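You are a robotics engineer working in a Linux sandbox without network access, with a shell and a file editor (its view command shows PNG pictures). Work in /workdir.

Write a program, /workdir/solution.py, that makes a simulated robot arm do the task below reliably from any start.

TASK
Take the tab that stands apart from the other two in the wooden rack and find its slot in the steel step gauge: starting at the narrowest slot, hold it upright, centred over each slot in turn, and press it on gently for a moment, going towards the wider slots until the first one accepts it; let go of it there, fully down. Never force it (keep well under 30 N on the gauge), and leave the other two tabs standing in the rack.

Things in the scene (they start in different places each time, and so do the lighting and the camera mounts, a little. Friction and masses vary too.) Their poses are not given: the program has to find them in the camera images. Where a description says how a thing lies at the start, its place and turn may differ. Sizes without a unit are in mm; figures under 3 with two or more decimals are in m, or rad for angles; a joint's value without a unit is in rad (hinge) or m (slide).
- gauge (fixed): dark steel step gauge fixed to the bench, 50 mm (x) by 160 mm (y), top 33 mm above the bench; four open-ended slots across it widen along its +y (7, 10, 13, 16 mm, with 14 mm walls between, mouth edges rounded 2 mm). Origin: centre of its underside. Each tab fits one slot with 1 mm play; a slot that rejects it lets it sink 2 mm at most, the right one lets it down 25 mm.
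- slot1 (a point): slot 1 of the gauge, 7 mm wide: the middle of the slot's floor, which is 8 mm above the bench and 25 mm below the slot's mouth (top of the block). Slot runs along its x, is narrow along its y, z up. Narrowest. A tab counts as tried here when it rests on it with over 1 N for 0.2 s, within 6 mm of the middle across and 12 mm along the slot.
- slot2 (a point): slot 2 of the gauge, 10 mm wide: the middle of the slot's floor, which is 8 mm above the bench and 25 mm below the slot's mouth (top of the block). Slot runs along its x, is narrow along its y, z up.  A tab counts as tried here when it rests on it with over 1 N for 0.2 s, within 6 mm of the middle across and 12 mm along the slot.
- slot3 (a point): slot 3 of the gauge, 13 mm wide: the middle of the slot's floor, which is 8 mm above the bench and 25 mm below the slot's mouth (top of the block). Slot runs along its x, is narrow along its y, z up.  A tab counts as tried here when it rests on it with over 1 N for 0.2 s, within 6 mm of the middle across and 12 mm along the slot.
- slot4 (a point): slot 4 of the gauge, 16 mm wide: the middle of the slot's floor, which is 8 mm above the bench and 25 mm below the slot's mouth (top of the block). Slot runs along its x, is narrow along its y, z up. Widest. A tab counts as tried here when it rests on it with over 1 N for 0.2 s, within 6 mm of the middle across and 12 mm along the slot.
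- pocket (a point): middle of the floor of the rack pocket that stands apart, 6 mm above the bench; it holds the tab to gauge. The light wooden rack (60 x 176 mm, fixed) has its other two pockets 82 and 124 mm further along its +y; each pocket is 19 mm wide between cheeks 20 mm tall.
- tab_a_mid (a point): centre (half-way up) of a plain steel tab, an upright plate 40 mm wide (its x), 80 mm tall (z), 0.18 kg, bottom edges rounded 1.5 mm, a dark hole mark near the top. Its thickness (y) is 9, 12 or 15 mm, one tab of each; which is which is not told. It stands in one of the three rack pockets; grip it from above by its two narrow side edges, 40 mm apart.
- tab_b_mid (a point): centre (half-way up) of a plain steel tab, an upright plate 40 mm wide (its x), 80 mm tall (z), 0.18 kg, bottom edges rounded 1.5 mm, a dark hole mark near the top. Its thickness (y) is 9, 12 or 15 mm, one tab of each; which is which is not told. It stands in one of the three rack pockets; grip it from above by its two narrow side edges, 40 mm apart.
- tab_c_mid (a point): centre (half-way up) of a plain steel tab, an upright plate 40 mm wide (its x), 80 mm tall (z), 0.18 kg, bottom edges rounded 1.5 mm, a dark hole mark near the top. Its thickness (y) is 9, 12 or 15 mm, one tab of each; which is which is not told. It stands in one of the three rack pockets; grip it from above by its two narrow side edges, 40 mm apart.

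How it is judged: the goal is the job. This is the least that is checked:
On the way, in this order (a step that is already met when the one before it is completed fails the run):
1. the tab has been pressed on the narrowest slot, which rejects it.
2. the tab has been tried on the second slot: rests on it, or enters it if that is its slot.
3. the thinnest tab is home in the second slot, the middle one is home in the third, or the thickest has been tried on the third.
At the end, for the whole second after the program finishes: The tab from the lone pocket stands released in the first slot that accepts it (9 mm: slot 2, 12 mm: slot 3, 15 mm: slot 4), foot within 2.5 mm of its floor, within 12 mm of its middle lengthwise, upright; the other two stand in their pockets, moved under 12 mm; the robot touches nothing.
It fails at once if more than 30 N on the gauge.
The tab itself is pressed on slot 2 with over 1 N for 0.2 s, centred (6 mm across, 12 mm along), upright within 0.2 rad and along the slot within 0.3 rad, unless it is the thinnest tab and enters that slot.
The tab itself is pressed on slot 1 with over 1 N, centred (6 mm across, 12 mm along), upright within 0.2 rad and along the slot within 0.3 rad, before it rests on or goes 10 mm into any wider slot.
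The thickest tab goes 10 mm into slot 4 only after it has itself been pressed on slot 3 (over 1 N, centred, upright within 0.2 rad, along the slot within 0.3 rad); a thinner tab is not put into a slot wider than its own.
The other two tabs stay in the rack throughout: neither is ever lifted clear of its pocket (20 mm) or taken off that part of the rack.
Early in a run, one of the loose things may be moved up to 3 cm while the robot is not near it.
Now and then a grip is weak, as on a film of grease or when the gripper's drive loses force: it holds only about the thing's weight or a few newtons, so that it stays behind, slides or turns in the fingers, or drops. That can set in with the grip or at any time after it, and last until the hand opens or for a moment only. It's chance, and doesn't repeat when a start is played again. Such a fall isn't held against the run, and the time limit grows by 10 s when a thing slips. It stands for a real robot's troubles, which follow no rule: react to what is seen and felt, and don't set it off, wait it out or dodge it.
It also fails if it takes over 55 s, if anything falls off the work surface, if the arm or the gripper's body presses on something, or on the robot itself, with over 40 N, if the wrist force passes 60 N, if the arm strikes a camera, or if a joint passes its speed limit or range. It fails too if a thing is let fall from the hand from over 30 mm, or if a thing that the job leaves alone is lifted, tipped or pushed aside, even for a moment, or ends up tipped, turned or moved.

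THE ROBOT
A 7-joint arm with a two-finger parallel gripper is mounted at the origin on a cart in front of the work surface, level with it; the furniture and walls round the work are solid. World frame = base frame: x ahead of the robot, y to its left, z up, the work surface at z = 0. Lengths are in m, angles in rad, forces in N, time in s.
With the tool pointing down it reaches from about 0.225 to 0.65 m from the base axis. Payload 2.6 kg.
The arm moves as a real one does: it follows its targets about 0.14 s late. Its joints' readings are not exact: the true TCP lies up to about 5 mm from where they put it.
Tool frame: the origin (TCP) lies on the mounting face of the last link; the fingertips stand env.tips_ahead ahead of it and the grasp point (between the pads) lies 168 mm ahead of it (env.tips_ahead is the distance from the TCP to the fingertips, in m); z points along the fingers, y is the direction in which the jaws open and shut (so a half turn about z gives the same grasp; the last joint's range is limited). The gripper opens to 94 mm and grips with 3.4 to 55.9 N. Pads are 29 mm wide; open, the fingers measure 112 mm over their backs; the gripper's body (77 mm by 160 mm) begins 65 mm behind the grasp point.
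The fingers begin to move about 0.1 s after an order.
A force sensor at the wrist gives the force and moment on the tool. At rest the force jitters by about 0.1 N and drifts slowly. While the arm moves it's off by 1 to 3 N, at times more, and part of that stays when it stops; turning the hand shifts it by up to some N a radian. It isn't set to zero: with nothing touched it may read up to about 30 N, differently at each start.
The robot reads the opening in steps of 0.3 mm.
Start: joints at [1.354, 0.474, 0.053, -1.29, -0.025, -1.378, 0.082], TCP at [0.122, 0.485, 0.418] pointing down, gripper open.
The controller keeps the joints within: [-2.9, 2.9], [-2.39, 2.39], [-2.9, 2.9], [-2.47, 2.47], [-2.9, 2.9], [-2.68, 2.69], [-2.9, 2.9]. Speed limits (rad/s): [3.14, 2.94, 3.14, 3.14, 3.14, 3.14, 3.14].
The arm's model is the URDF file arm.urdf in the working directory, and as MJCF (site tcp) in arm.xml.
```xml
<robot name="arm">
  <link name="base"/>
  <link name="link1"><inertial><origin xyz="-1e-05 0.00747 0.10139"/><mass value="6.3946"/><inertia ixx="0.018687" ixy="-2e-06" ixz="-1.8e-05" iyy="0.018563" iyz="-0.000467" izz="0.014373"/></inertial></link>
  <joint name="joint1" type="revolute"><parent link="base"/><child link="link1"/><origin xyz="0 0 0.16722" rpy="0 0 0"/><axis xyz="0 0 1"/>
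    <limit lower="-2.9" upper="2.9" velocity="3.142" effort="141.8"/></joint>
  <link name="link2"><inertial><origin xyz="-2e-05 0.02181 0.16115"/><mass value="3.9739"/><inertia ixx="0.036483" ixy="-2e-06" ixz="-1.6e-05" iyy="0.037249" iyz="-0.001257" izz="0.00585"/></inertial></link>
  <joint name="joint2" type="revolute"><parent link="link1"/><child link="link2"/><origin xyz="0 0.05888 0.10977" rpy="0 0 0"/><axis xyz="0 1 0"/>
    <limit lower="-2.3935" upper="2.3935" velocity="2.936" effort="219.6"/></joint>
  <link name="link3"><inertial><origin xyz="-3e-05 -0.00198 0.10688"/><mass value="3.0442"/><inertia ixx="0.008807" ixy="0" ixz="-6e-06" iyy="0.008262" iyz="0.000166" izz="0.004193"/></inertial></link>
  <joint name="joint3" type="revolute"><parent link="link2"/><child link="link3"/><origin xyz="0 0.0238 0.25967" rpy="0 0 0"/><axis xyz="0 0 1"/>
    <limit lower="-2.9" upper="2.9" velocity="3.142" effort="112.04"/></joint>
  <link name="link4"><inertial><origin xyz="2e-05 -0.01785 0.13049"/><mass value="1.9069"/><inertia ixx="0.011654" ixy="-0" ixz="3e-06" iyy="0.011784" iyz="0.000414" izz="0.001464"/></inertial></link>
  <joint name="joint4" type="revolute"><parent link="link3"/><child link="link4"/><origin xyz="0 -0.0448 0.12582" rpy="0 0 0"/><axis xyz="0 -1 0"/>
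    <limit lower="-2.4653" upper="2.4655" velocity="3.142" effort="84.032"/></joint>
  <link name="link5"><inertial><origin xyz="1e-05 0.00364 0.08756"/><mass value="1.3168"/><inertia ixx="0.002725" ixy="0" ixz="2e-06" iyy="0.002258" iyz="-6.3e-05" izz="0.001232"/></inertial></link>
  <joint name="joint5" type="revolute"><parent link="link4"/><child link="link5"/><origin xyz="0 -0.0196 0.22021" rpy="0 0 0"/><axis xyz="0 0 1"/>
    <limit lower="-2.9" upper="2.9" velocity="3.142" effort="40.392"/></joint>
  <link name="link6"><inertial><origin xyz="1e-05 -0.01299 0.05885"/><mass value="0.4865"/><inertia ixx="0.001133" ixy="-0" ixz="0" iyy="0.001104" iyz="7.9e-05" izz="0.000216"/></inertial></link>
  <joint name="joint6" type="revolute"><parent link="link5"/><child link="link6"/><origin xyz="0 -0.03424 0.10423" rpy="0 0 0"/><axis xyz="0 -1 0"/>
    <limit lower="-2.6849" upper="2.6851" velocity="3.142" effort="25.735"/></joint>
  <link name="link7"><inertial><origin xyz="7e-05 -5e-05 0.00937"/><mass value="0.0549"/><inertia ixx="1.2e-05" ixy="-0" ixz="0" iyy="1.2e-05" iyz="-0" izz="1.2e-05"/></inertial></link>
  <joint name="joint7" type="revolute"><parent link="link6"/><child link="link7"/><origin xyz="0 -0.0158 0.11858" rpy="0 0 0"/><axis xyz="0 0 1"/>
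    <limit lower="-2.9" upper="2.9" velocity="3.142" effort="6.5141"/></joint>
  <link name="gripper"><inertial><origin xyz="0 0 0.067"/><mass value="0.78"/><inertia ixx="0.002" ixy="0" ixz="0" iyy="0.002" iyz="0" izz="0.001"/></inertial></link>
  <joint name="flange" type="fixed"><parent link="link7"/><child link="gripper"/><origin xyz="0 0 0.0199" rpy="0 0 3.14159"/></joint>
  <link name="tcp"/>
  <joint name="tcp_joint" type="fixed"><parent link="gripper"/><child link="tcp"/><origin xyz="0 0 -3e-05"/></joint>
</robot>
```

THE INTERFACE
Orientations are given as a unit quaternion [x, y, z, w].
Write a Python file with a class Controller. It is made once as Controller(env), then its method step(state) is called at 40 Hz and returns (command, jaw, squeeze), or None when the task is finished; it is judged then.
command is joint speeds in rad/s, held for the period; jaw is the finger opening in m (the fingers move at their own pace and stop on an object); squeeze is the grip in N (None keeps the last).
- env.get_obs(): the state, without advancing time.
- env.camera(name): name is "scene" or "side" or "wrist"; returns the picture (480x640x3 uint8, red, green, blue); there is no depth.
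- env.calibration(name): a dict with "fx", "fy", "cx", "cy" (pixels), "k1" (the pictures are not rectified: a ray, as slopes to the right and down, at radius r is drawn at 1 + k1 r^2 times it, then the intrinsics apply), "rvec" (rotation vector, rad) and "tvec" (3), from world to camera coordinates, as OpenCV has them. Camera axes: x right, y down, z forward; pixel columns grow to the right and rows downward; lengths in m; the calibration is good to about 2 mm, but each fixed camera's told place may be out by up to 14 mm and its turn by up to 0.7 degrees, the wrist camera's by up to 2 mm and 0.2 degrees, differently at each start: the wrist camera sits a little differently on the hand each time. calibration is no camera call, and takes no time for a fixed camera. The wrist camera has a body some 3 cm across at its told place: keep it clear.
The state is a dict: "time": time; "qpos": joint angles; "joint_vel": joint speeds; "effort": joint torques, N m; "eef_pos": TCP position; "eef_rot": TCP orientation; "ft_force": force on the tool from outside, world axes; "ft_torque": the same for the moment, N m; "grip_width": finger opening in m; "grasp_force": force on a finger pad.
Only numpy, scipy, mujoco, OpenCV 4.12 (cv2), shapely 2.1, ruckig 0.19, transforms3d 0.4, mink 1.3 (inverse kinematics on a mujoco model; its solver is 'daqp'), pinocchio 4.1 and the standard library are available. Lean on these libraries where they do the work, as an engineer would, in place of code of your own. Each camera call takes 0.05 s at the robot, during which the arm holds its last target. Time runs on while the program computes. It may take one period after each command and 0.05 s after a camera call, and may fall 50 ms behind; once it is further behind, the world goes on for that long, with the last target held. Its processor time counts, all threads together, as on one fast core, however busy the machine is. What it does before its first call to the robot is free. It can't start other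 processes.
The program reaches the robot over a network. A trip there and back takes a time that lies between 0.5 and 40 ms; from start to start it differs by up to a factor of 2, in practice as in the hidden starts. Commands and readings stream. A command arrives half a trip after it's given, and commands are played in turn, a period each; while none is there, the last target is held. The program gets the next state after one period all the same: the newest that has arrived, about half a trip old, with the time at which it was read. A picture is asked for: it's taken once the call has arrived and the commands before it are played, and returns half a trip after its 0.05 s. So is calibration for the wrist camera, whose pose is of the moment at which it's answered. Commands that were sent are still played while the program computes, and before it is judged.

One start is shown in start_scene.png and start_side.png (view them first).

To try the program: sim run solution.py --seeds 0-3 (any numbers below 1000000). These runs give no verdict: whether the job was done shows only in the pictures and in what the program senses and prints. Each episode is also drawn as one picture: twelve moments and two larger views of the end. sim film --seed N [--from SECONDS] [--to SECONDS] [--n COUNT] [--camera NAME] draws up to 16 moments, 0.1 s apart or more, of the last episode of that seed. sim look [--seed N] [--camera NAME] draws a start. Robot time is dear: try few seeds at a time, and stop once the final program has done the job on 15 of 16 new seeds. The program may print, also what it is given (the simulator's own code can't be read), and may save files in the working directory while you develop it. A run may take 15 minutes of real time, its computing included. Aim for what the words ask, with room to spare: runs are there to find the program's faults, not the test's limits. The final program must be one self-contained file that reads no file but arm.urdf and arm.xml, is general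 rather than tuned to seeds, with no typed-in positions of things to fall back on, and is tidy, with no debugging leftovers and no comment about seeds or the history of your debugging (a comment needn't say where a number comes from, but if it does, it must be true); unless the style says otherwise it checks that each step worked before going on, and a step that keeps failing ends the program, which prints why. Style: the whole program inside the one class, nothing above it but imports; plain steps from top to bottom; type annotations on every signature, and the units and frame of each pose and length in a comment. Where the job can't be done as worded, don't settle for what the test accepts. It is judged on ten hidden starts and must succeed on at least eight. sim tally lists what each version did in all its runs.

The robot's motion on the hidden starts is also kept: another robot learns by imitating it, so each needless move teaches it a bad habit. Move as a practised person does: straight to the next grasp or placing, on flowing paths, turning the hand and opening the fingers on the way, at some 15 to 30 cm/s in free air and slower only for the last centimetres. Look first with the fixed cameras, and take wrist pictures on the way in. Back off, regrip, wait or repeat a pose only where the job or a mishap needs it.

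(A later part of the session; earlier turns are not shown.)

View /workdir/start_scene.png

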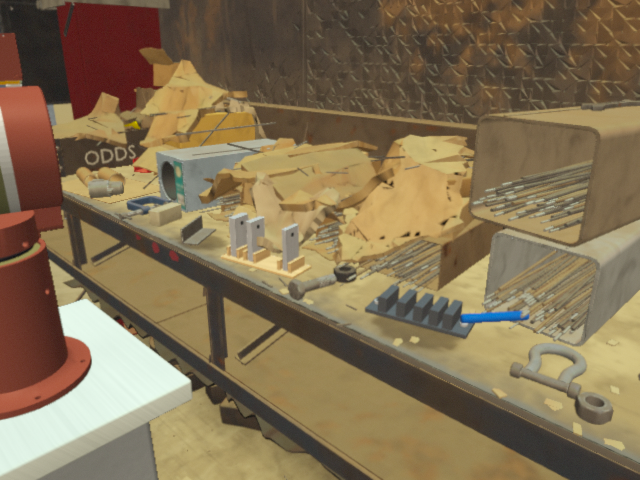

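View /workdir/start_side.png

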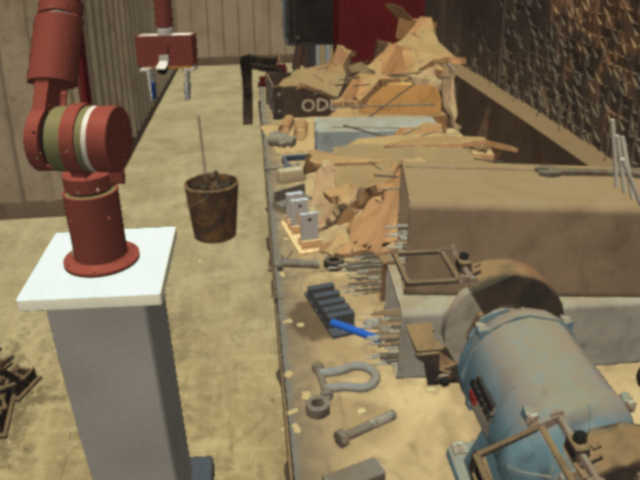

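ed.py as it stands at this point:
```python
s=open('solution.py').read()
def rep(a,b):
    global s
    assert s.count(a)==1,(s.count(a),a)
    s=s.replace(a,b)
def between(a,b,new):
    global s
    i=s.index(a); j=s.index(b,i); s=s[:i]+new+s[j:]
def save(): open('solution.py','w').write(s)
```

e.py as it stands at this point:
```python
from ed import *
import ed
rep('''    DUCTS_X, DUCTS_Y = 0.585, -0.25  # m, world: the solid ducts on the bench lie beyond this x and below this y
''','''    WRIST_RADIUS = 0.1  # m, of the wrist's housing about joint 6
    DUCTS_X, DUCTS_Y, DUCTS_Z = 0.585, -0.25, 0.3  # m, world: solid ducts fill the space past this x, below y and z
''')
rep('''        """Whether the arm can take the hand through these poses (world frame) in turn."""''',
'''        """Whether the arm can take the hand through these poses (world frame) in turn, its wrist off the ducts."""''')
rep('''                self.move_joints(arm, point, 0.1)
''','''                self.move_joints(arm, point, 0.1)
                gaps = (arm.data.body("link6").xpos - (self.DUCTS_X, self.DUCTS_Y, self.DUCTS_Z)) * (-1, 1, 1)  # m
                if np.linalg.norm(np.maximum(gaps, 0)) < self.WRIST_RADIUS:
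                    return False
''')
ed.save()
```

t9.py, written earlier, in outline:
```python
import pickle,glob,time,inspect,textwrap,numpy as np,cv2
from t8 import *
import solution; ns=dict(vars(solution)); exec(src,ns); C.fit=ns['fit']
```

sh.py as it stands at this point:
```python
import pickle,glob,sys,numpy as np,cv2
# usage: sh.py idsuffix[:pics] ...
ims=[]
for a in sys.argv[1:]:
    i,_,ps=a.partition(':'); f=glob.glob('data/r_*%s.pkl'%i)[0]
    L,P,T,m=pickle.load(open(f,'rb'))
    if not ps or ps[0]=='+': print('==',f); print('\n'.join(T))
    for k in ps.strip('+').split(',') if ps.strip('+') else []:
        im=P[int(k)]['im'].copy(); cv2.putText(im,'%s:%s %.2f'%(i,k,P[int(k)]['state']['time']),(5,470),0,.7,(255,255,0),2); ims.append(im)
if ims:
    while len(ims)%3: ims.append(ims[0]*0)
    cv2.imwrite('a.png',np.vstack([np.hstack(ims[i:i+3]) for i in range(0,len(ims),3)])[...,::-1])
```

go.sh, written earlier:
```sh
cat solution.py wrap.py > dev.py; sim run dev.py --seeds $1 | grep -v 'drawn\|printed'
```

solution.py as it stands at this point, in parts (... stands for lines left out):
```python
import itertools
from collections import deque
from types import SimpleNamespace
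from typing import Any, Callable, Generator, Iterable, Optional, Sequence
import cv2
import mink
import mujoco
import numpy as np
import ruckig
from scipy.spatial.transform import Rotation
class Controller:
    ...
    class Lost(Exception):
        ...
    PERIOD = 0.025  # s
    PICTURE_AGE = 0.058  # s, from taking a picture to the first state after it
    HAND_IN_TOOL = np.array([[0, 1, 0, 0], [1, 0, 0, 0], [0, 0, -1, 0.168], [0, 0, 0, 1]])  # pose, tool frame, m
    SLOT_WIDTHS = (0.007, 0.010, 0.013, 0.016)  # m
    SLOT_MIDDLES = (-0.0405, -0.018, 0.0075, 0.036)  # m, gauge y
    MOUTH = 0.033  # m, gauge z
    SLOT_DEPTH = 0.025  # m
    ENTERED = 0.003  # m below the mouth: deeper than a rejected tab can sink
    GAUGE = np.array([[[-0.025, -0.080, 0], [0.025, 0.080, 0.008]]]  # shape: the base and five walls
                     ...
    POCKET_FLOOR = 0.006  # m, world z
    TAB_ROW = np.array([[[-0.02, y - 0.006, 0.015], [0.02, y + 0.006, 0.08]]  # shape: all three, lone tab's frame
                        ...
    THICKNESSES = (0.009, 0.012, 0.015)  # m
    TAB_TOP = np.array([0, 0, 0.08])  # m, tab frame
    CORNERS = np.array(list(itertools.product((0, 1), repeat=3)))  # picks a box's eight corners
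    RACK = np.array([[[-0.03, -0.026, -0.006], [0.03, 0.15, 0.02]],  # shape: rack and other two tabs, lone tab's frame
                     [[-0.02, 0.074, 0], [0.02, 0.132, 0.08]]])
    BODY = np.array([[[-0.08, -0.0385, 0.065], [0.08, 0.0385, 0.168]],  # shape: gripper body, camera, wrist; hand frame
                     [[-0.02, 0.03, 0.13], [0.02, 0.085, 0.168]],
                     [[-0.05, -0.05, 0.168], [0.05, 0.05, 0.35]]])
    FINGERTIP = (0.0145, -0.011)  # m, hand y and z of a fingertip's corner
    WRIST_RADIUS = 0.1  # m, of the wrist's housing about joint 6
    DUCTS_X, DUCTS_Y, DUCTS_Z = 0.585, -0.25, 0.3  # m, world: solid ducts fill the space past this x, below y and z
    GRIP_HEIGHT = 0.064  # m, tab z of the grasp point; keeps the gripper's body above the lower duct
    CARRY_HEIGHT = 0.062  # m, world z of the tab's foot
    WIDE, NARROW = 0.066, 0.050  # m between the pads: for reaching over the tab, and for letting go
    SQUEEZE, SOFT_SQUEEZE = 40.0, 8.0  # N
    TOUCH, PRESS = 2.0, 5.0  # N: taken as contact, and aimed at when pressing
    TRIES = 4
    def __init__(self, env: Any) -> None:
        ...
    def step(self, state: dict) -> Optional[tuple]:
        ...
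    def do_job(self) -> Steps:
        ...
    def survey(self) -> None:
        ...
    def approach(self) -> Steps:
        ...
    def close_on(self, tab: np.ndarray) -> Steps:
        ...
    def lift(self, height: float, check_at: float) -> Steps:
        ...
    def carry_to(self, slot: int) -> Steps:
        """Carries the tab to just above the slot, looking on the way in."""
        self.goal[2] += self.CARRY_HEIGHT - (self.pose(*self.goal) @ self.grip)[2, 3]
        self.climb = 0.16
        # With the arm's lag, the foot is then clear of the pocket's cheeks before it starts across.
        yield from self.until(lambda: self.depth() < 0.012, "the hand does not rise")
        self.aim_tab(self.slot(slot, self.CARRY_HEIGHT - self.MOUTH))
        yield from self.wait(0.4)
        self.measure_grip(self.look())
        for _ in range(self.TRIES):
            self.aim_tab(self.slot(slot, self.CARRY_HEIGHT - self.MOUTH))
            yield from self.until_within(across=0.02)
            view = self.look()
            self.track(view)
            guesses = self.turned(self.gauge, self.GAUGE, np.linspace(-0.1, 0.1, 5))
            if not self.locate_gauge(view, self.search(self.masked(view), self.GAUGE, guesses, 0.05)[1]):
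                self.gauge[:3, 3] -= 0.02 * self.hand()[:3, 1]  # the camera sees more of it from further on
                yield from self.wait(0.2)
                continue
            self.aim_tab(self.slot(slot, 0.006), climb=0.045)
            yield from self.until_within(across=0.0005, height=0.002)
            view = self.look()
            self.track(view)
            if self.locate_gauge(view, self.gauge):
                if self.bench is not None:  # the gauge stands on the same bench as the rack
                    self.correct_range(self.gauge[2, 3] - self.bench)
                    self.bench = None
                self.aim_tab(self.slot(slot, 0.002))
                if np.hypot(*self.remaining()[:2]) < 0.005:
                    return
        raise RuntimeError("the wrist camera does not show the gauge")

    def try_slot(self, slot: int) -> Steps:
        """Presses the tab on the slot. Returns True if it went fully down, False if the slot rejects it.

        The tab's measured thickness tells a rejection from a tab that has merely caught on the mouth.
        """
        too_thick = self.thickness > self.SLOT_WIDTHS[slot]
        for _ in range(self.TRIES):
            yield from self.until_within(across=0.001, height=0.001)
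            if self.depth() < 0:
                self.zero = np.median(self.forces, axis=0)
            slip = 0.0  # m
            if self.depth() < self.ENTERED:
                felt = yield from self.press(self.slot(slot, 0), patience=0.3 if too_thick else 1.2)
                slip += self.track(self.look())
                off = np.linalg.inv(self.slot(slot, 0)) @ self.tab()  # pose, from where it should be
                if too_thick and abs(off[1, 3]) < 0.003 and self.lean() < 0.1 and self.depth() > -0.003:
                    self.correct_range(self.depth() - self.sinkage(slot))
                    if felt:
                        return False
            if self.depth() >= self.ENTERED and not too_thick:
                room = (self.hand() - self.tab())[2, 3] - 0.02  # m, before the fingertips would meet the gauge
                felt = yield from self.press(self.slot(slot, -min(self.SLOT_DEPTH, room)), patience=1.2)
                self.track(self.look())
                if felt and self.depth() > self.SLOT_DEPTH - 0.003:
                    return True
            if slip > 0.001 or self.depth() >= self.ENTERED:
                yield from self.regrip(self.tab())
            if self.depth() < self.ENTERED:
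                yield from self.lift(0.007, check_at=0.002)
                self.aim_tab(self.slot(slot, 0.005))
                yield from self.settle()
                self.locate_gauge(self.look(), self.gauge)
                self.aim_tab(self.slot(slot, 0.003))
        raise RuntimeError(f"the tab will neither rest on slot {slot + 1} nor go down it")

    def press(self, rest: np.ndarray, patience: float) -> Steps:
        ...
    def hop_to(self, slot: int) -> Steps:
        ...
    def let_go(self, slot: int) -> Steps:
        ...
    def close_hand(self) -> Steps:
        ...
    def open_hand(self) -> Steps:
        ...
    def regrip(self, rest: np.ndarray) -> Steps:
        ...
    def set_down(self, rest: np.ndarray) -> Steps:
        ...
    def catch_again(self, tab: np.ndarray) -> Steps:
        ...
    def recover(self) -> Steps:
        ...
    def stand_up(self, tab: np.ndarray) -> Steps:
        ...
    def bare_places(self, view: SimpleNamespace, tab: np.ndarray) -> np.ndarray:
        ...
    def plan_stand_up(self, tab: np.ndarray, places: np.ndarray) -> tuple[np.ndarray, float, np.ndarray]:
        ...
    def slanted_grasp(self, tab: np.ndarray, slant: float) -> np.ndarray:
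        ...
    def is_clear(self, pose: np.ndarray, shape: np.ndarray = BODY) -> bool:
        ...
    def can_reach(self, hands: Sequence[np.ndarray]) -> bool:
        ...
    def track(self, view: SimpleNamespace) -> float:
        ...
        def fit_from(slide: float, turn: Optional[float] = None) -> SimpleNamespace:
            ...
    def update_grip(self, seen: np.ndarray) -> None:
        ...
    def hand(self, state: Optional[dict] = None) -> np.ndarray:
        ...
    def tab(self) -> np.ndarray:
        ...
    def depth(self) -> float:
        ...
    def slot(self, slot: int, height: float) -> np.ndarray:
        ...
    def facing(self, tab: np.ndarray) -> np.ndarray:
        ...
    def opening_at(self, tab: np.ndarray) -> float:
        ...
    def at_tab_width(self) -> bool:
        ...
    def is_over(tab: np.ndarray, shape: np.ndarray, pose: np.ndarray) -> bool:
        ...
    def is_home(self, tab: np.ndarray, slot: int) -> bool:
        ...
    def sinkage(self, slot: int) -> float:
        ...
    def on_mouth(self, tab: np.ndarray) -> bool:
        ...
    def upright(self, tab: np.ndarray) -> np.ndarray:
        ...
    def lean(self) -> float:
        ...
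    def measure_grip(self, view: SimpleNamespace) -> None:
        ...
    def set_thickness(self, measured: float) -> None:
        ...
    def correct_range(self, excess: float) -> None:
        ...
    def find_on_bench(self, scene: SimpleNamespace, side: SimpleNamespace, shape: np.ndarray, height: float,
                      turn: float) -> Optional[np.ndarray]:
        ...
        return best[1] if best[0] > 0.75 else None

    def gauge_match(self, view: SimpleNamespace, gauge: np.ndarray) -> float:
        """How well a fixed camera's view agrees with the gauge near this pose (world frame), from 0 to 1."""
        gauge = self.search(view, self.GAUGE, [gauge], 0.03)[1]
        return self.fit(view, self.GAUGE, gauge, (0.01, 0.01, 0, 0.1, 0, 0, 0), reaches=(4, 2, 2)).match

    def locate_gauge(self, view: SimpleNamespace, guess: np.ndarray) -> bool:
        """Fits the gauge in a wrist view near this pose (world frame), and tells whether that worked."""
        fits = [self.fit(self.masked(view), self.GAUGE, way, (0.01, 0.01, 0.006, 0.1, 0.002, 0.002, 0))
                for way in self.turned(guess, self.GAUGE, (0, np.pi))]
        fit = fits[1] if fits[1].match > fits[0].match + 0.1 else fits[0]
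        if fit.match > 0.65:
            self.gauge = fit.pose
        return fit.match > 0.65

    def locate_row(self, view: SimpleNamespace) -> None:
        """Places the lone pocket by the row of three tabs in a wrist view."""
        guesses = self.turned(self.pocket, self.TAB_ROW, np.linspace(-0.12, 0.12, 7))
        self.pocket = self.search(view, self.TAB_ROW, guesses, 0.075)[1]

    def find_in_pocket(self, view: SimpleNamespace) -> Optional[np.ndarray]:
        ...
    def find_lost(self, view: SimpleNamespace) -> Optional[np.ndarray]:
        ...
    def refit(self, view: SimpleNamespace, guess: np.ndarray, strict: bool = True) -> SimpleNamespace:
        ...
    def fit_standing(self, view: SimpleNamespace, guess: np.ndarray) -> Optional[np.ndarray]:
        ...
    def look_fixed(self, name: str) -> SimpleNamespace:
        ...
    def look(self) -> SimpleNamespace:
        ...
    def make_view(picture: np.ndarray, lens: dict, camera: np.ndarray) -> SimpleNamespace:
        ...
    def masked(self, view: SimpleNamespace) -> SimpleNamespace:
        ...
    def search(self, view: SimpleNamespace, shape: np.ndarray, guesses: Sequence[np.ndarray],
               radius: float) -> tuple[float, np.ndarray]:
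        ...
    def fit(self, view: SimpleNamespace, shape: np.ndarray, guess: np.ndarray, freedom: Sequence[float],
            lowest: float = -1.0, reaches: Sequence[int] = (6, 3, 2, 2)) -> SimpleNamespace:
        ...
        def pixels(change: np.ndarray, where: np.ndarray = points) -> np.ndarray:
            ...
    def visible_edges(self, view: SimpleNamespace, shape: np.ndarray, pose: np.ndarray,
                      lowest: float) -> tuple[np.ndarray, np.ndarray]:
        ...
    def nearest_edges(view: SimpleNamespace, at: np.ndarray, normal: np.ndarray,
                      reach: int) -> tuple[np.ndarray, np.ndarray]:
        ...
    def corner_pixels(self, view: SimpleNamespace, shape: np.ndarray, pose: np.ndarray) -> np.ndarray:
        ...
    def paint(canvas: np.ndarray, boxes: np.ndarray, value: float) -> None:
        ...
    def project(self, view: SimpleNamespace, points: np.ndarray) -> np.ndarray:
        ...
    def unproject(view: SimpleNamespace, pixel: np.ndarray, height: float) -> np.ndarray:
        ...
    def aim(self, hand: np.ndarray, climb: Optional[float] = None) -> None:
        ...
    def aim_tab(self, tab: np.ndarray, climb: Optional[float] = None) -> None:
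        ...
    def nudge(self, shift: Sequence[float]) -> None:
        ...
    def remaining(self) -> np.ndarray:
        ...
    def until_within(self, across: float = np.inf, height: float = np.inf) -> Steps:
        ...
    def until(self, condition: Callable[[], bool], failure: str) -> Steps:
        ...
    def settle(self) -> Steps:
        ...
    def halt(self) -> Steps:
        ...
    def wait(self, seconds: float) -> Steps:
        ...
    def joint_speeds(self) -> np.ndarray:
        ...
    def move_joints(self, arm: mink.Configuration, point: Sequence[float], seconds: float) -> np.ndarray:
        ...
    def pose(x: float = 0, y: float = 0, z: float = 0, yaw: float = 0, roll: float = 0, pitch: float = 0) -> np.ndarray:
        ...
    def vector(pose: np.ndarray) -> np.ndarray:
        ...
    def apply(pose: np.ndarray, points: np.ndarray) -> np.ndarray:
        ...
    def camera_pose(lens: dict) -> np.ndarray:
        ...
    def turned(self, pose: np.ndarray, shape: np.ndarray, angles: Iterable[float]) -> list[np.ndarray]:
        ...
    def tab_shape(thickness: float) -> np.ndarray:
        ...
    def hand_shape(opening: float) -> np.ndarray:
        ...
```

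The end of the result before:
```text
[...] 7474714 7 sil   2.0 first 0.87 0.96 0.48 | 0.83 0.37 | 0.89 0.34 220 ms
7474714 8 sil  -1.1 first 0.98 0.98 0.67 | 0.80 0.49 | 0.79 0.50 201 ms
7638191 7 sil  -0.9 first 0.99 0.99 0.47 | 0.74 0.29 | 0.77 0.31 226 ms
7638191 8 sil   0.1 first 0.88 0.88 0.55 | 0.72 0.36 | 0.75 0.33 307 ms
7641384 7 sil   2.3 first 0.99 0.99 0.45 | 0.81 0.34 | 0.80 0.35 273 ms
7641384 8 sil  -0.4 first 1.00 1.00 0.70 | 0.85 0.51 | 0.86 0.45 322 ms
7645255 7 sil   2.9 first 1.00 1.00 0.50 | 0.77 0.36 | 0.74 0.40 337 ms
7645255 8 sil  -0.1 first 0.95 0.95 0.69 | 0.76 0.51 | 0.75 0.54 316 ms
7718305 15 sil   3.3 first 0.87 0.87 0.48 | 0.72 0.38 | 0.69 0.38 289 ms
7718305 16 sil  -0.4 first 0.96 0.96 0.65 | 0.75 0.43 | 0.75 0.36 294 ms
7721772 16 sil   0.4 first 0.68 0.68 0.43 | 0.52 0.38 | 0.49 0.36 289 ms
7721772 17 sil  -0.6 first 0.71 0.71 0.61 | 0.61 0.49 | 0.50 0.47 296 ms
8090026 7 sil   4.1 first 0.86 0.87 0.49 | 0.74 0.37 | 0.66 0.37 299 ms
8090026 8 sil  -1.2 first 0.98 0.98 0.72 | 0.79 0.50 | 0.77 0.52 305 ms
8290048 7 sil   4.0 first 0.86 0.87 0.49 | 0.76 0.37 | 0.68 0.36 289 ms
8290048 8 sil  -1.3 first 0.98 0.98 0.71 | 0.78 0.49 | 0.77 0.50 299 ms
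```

```bash
cd /workdir && cat > e.py <<'EOF'
from ed import *
import ed
between('    def locate_gauge(','    def locate_row(','''    def locate_gauge(self, view: SimpleNamespace, first: bool = False) -> Steps:
        """Fits the gauge in a wrist view, for the `first` time or close to where it was; returns whether that worked.

        Where litter hides part of it, one slot may pass for the next, so starts all along its length then compete.
        """
        view, guess = self.masked(view), self.gauge
        if first:
            guess = self.search(view, self.GAUGE, self.turned(guess, self.GAUGE, np.linspace(-0.1, 0.1, 5)), 0.05)[1]
        ways = self.turned(guess, self.GAUGE, (0, np.pi) if first else (0,))
        freedom = (0.01, 0.01, 0.001 if first else 0.006, 0.1, 0.002, 0.002, 0)
        fits = [self.fit(view, self.GAUGE, way, freedom) for way in ways]
        if max(fit.match for fit in fits) < 0.65:
            for way, steps in itertools.product(ways, range(-7, 8) if first else (-2, -1, 1, 2)):
                fits.append(self.fit(view, self.GAUGE, way @ self.pose(y=0.005 * steps), freedom))
                yield
        best = max(fits, key=lambda fit: fit.match)
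        end = self.pose(y=0.08)  # pose of the wide end, gauge frame
        rivals = [fit.match for fit in fits if np.linalg.norm(((fit.pose - best.pose) @ end)[:2, 3]) > 0.004]
        if best.match < max([0.42] + rivals) + 0.06:
            return False
        self.gauge = best.pose
        return True

''')
rep('''            guesses = self.turned(self.gauge, self.GAUGE, np.linspace(-0.1, 0.1, 5))
            if not self.locate_gauge(view, self.search(self.masked(view), self.GAUGE, guesses, 0.05)[1]):
''','''            if not (yield from self.locate_gauge(view, first=True)):
''')
rep("            if self.locate_gauge(view, self.gauge):\n","            if (yield from self.locate_gauge(view)):\n")
rep("                self.locate_gauge(self.look(), self.gauge)\n","                yield from self.locate_gauge(self.look())\n")
ed.save()
EOF
python e.py; cat > t10.py <<'EOF'
from t9 import *
def run(g):
    n=0
    try:
        while 1: next(g); n+=1
    except StopIteration as e: return e.value,n
rng=np.random.default_rng(0); last=None
for n,k,v,tr,g0 in cases():
    out=[]
    if n!=last or '8413679' in n:
        for flip in (0,np.pi):
            c.gauge=g0@C.pose(yaw=flip); c.gauge[2,3]=0; r=run(c.locate_gauge(v,True)); out.append(('first',r,f(np.linalg.inv(tr)@c.gauge) if r[0] else ''))
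    if n==last or '8413679' in n:
        for dy in (.002,-.006):
            c.gauge=tr@C.pose(.001,dy); c.gauge[2,3]=0; r=run(c.locate_gauge(v)); out.append(('fine',r,f(np.linalg.inv(tr)@c.gauge) if r[0] else ''))
    last=n
    for o in out:
        e=np.abs(eval(o[2])) if o[2] else None
        if e is None or '8413679' in n or e[1]>(3 if o[0]=='first' else .8) or e[3]>2 or (o[0]=='first' and o[1][1]): print(n,k,o)
EOF
python t10.py
```

```text
8413679 7 ('first', (False, 30), '')
8413679 7 ('first', (False, 30), '')
8413679 7 ('fine', (False, 4), '')
8413679 7 ('fine', (False, 4), '')
8413679 8 ('first', (False, 30), '')
8413679 8 ('first', (False, 30), '')
8413679 8 ('fine', (True, 4), '[0.0, -0.6, -0.2, 0.0, 0.0, -0.0]')
8413679 8 ('fine', (True, 4), '[0.1, -0.6, -0.2, 0.0, 0.0, -0.0]')
8413679 9 ('first', (True, 30), '[0.1, 0.2, -0.5, -0.0, -0.0, 0.0]')
8413679 9 ('first', (True, 30), '[0.1, 0.2, -0.5, -0.0, -0.0, 0.0]')
8413679 9 ('fine', (True, 0), '[0.1, 0.2, -0.6, 0.0, -0.0, 0.0]')
8413679 9 ('fine', (True, 4), '[0.1, 0.2, -0.6, 0.0, -0.0, 0.0]')
8413679 10 ('first', (True, 30), '[0.3, -0.1, 0.3, -0.1, -0.0, 0.0]')
8413679 10 ('first', (True, 30), '[0.3, -0.1, 0.3, -0.1, -0.0, 0.0]')
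8413679 10 ('fine', (True, 0), '[0.3, -0.1, 0.3, -0.1, -0.0, 0.0]')
8413679 10 ('fine', (True, 4), '[0.3, -0.1, 0.3, -0.1, -0.0, 0.0]')
6050869 7 ('first', (True, 30), '[-0.2, 2.6, -0.4, 0.0, 0.0, 0.0]')
6054052 7 ('first', (True, 30), '[-0.3, 1.7, -0.1, -0.1, 0.0, 0.1]')
6054314 7 ('first', (True, 30), '[-0.3, 1.8, -0.2, -0.0, 0.0, 0.0]')
6306986 7 ('first', (True, 30), '[-0.6, 1.6, -0.0, 0.1, 0.0, 0.0]')
6308430 7 ('first', (True, 30), '[-0.3, 1.2, -0.3, -0.1, 0.1, 0.1]')
6337517 7 ('first', (True, 30), '[-0.0, -1.5, 0.9, 0.2, 0.0, 0.1]')
6343863 7 ('first', (True, 30), '[-0.5, 1.5, -1.9, 0.1, 0.1, -0.0]')
6343863 7 ('first', (True, 30), '[-0.5, 1.5, -1.9, 0.2, 0.1, -0.0]')
6543484 7 ('first', (True, 30), '[-0.4, 0.2, -0.6, -0.1, 0.0, 0.0]')
6543785 7 ('first', (True, 30), '[0.4, 1.7, -0.2, 0.0, 0.0, 0.0]')
6545622 7 ('first', (True, 30), '[-0.3, 1.7, -0.4, -0.0, 0.0, 0.0]')
6549260 7 ('first', (True, 30), '[0.7, -1.7, -2.1, -0.3, 0.1, 0.2]')
6575230 7 ('first', (True, 30), '[-0.2, 0.3, -1.6, 0.0, 0.0, 0.1]')
6581191 7 ('first', (True, 0), '[0.1, 0.2, -1.6, -180.0, -0.1, 0.0]')
6581263 7 ('first', (True, 30), '[0.4, 1.7, 0.4, 0.1, 0.0, 0.0]')
6581979 7 ('first', (True, 30), '[-1.1, 2.2, -0.1, 0.0, 0.1, 0.0]')
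6606802 7 ('first', (True, 30), '[-0.1, 2.3, -0.2, -0.0, 0.0, 0.0]')
6607882 7 ('first', (True, 30), '[-0.2, 1.7, -0.8, 0.2, 0.1, 0.0]')
7192412 7 ('first', (True, 30), '[-0.1, 0.0, -1.3, -0.1, 0.0, 0.0]')
7194921 7 ('first', (True, 30), '[-0.1, 1.7, -0.4, 0.1, 0.0, 0.0]')
7208579 10 ('first', (True, 30), '[0.4, -1.2, -2.2, -0.1, 0.1, 0.0]')
7208579 10 ('first', (True, 30), '[0.6, -3.8, -2.1, 0.0, 0.1, 0.0]')
7341232 15 ('first', (True, 30), '[-0.3, 1.8, 0.1, 0.2, 0.1, 0.0]')
7349332 15 ('first', (True, 30), '[-0.0, 1.0, -0.3, 0.2, 0.0, 0.0]')
7638191 7 ('first', (True, 30), '[0.1, 0.2, -1.6, -0.0, 0.0, 0.0]')
7641384 7 ('first', (True, 30), '[0.3, 1.8, -0.1, -0.0, 0.0, 0.0]')
7645255 7 ('first', (True, 30), '[-1.1, 2.1, -0.6, -0.1, 0.1, 0.0]')
7718305 15 ('first', (True, 30), '[-0.5, 1.7, -0.5, 0.2, -0.0, 0.0]')
8090026 7 ('first', (True, 30), '[-0.1, 1.0, -0.2, -0.1, 0.1, 0.1]')
8290048 7 ('first', (True, 30), '[-0.0, 0.9, -0.7, -0.0, 0.2, 0.0]')
```

```bash
cd /workdir && cat > e.py <<'EOF'
from ed import *
import ed
rep("        ways = self.turned(guess, self.GAUGE, (0, np.pi) if first else (0,))\n","        ways = [guess, guess @ self.pose(yaw=np.pi)] if first else [guess]\n")
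ed.save()
EOF
python e.py; python t10.py | grep -v 8413679; mv data/r_* old/;  sh go.sh 102;  for f in data/r_*; do python sh.py $(basename $f .pkl | cut -c9-) | sed -n '24,150p' | grep -v 'm0\.[0-3]'; done
```

```text
8424409 7 ('first', (True, 30), '[0.8, -2.4, -1.9, -0.1, 0.1, 0.1]')
6343863 7 ('first', (True, 30), '[-0.5, 1.5, -1.9, 0.1, 0.1, -0.0]')
6343863 7 ('first', (True, 30), '[-0.5, 1.5, -1.9, 0.2, 0.1, -0.0]')
6549260 7 ('first', (True, 30), '[0.7, -1.7, -2.1, -0.3, 0.1, 0.2]')
6549260 7 ('first', (True, 30), '[0.6, -1.7, -2.1, -0.3, 0.1, 0.2]')
6606802 7 ('first', (True, 30), '[-0.1, 2.3, -0.2, -0.0, 0.0, 0.0]')
6607882 7 ('first', (True, 30), '[-0.2, 1.7, -0.8, 0.2, 0.1, 0.0]')
7208579 10 ('first', (True, 30), '[0.4, -1.2, -2.2, -0.1, 0.1, 0.0]')
7208579 10 ('first', (True, 0), '[0.6, -3.8, -2.1, 0.0, 0.1, 0.0]')
7718305 15 ('first', (True, 30), '[-0.5, 1.7, -0.5, 0.2, -0.0, 0.0]')
8090026 7 ('first', (True, 30), '[-0.1, 1.0, -0.2, -0.1, 0.1, 0.1]')
8290048 7 ('first', (True, 30), '[-0.0, 0.9, -0.7, -0.0, 0.2, 0.0]')
seed 102: ran (18.01 s, 0.46 s of it while the program computed)
  peaks (forces smoothed over 0.04 s; joint_speed as a share of its limit): {'wrist_N': 5.4, 'joint_speed': 0.26}
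    The 9 mm tab stands in slot 2.
    data/r_1799218659799.pkl minGF 40.0 10.27 range 0.0034|11.54 <press True 0.8000|11.59 range -0.0003|14.00 <press False 4.5000|15.70 <press True 24.9000
1 run
4.88 >carry_to 0
4.88 >until <function Controller.carry_to.<locals>.<lambda> at 0x7f0535cb2d40> the hand does not rise
5.00 <until None
5.40 PIC 6
5.46    fit t9 [441.6, 11.6, 126.9, -3.2, -0.3, -0.1] m1.00 s1.000
5.46 track 0.0000 [-0.5, -2.2, -63.3, 0.0, 0.0, 0.0] 40.0000
5.46    fit t9 [442.1, 11.5, 59.9, -3.4, -0.4, 0.3] m0.99 s1.000
6.48 PIC 7
6.53    fit t9 [492.3, -212.9, 130.6, -5.0, -0.3, 0.3] m1.00 s1.000
6.53 track 0.0000 [-0.6, -2.2, -64.2, -0.2, -0.0, 0.4] 40.0000
6.53 >locate_gauge 
6.53    fit G [518.5, -220.3, -0.4, -5.5, -0.0, 0.0] m0.40 s1.000
6.53    fit G [517.8, -250.2, 2.7, -3.3, -0.0, -0.1] m0.41 s1.000
6.56    fit G [515.8, -250.3, -0.6, -5.3, -0.0, -0.0] m0.44 s1.000
6.58    fit G [516.5, -244.5, -1.3, -5.1, -0.0, -0.0] m0.42 s1.000
6.66    fit G [518.1, -225.3, -0.7, -5.4, -0.0, 0.0] m0.42 s1.000
6.71    fit G [518.5, -220.3, -0.4, -5.5, -0.0, 0.0] m0.40 s1.000
6.81    fit G [520.6, -198.3, 0.0, -5.5, -0.0, -0.0] m0.45 s1.000
6.83    fit G [521.1, -193.4, -0.0, -5.5, 0.0, 0.0] m0.49 s1.000
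7.03    fit G [519.5, -209.5, 0.1, 174.4, 0.0, -0.0] m0.43 s1.000
7.06    fit G [519.5, -210.2, -0.4, 174.5, 0.0, -0.0] m0.42 s1.000
7.13    fit G [517.7, -229.5, -0.8, 174.6, 0.0, 0.0] m0.44 s1.000
7.28 <locate_gauge False
7.53 PIC 8
7.58    fit t9 [507.8, -256.9, 128.3, -5.4, -0.1, -0.0] m1.00 s1.000
7.58 track 0.0000 [-0.6, -2.2, -64.2, -0.2, -0.0, 0.4] 40.0000
7.58 >locate_gauge 
7.58    fit G [519.5, -216.3, -0.5, -5.6, 0.0, 0.0] m0.41 s1.000
7.61    fit G [516.7, -245.5, -0.6, -5.6, 0.0, 0.0] m0.50 s1.000
7.63    fit G [517.2, -240.1, -0.3, -5.6, 0.0, 0.0] m0.43 s1.000
7.73    fit G [519.0, -221.5, -0.4, -5.6, 0.0, 0.0] m0.51 s1.000
7.76    fit G [519.5, -216.3, -0.5, -5.6, 0.0, 0.0] m0.41 s1.000
7.86    fit G [521.6, -195.2, 0.0, -5.6, -0.0, 0.0] m0.60 s1.000
7.88    fit G [521.6, -195.2, 0.0, -5.6, -0.0, 0.0] m0.61 s1.000
8.16    fit G [518.6, -225.1, 0.0, 174.3, -0.0, -0.0] m0.51 s1.000
8.18    fit G [518.6, -225.1, 0.0, 174.3, -0.0, -0.0] m0.48 s1.000
8.21    fit G [518.1, -230.4, -0.5, 174.4, 0.0, -0.0] m0.65 s1.000
8.28    fit G [516.4, -247.4, -0.4, 174.3, -0.0, -0.0] m0.42 s1.000
8.31    fit G [516.0, -252.0, -0.4, 174.4, -0.0, -0.0] m0.50 s1.000
8.33 <locate_gauge False
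8.63 PIC 9
8.69    fit t9 [507.6, -276.9, 127.9, -5.2, 0.0, -0.0] m1.00 s1.000
8.69 track 0.0000 [-0.6, -2.2, -64.2, -0.2, -0.0, 0.4] 40.0000
8.69 >locate_gauge 
8.79    fit G [519.3, -219.5, -0.3, -5.5, -0.0, 0.0] m0.40 s1.000
8.82    fit G [519.3, -219.6, -0.6, -5.5, -0.0, 0.0] m0.40 s1.000
8.92    fit G [521.6, -194.9, -0.3, -5.5, -0.0, 0.0] m0.75 s1.000
8.94    fit G [521.6, -194.9, -0.2, -5.5, -0.0, 0.1] m0.76 s1.000
9.19    fit G [520.8, -194.8, -0.0, 175.2, -0.0, -0.0] m0.47 s1.000
9.32    fit G [518.7, -224.9, 0.5, 174.4, 0.0, -0.0] m0.45 s1.000
9.34    fit G [518.4, -228.5, -0.4, 174.5, 0.0, -0.0] m0.42 s1.000
9.37    fit G [518.2, -230.5, 0.1, 174.4, -0.0, -0.0] m0.53 s1.000
9.44 <locate_gauge True
10.12 PIC 10
10.17    fit t9 [505.0, -244.1, 105.6, -5.5, 0.3, 0.1] m1.00 s1.000
10.17 track 0.0000 [-0.6, -2.2, -64.2, -0.2, -0.0, 0.4] 40.0000
10.17 >locate_gauge 
10.17    fit G [521.4, -196.0, 0.1, -5.6, -0.0, 0.1] m0.57 s1.000
10.19    fit G [521.1, -198.3, 0.0, -5.5, 0.0, 0.0] m0.40 s1.000
```

```bash
cd /workdir && cat > e.py <<'EOF'
from ed import *
import ed
rep("        if max(fit.match for fit in fits) < 0.65:\n","        if max(fit.match for fit in fits) < 0.7:\n")
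rep("        if best.match < max([0.42] + rivals) + 0.06:\n","        if best.match < 0.48 or best.match < max(rivals, default=0) + (0.12 if first else 0.06):\n")
ed.save()
EOF
python e.py; python t10.py | grep False; python -m pyflakes solution.py; awk 'length>120' solution.py; sim run solution.py --seeds 104-109 | grep -v drawn
```

```text
8659799 7 ('first', (False, 30), '')
8659799 7 ('first', (False, 30), '')
6607882 7 ('first', (False, 30), '')
6607882 7 ('first', (False, 30), '')
8413679 7 ('first', (False, 30), '')
8413679 7 ('first', (False, 30), '')
8413679 7 ('fine', (False, 4), '')
8413679 7 ('fine', (False, 4), '')
8413679 8 ('first', (False, 30), '')
8413679 8 ('first', (False, 30), '')
seed 104: ran (20.65 s, 0.35 s of it while the program computed)
  peaks (forces smoothed over 0.04 s; joint_speed as a share of its limit): {'wrist_N': 18.04, 'joint_speed': 0.24}
  printed:
    At 5.1 s the tab has slipped; gripping it anew.
    The 12 mm tab stands in slot 3.
seed 105: ran (17.28 s, 0.47 s of it while the program computed)
  peaks (forces smoothed over 0.04 s; joint_speed as a share of its limit): {'wrist_N': 8.07, 'joint_speed': 0.24}
  printed:
    The 12 mm tab stands in slot 3.
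seed 106: ran (15.21 s, 0.44 s of it while the program computed)
  peaks (forces smoothed over 0.04 s; joint_speed as a share of its limit): {'wrist_N': 5.89, 'joint_speed': 0.23}
  printed:
    The 9 mm tab stands in slot 2.
seed 107: ran (17.02 s, 0.35 s of it while the program computed)
  peaks (forces smoothed over 0.04 s; joint_speed as a share of its limit): {'wrist_N': 5.78, 'joint_speed': 0.3}
  printed:
    The 12 mm tab stands in slot 3.
seed 108: ran (19.25 s, 0.38 s of it while the program computed)
  peaks (forces smoothed over 0.04 s; joint_speed as a share of its limit): {'wrist_N': 8.0, 'joint_speed': 0.26}
  printed:
    The 15 mm tab stands in slot 4.
seed 109: ran (19.29 s, 0.37 s of it while the program computed)
  peaks (forces smoothed over 0.04 s; joint_speed as a share of its limit): {'wrist_N': 5.54, 'joint_speed': 0.25}
  printed:
    The 15 mm tab stands in slot 4.
6 run
```

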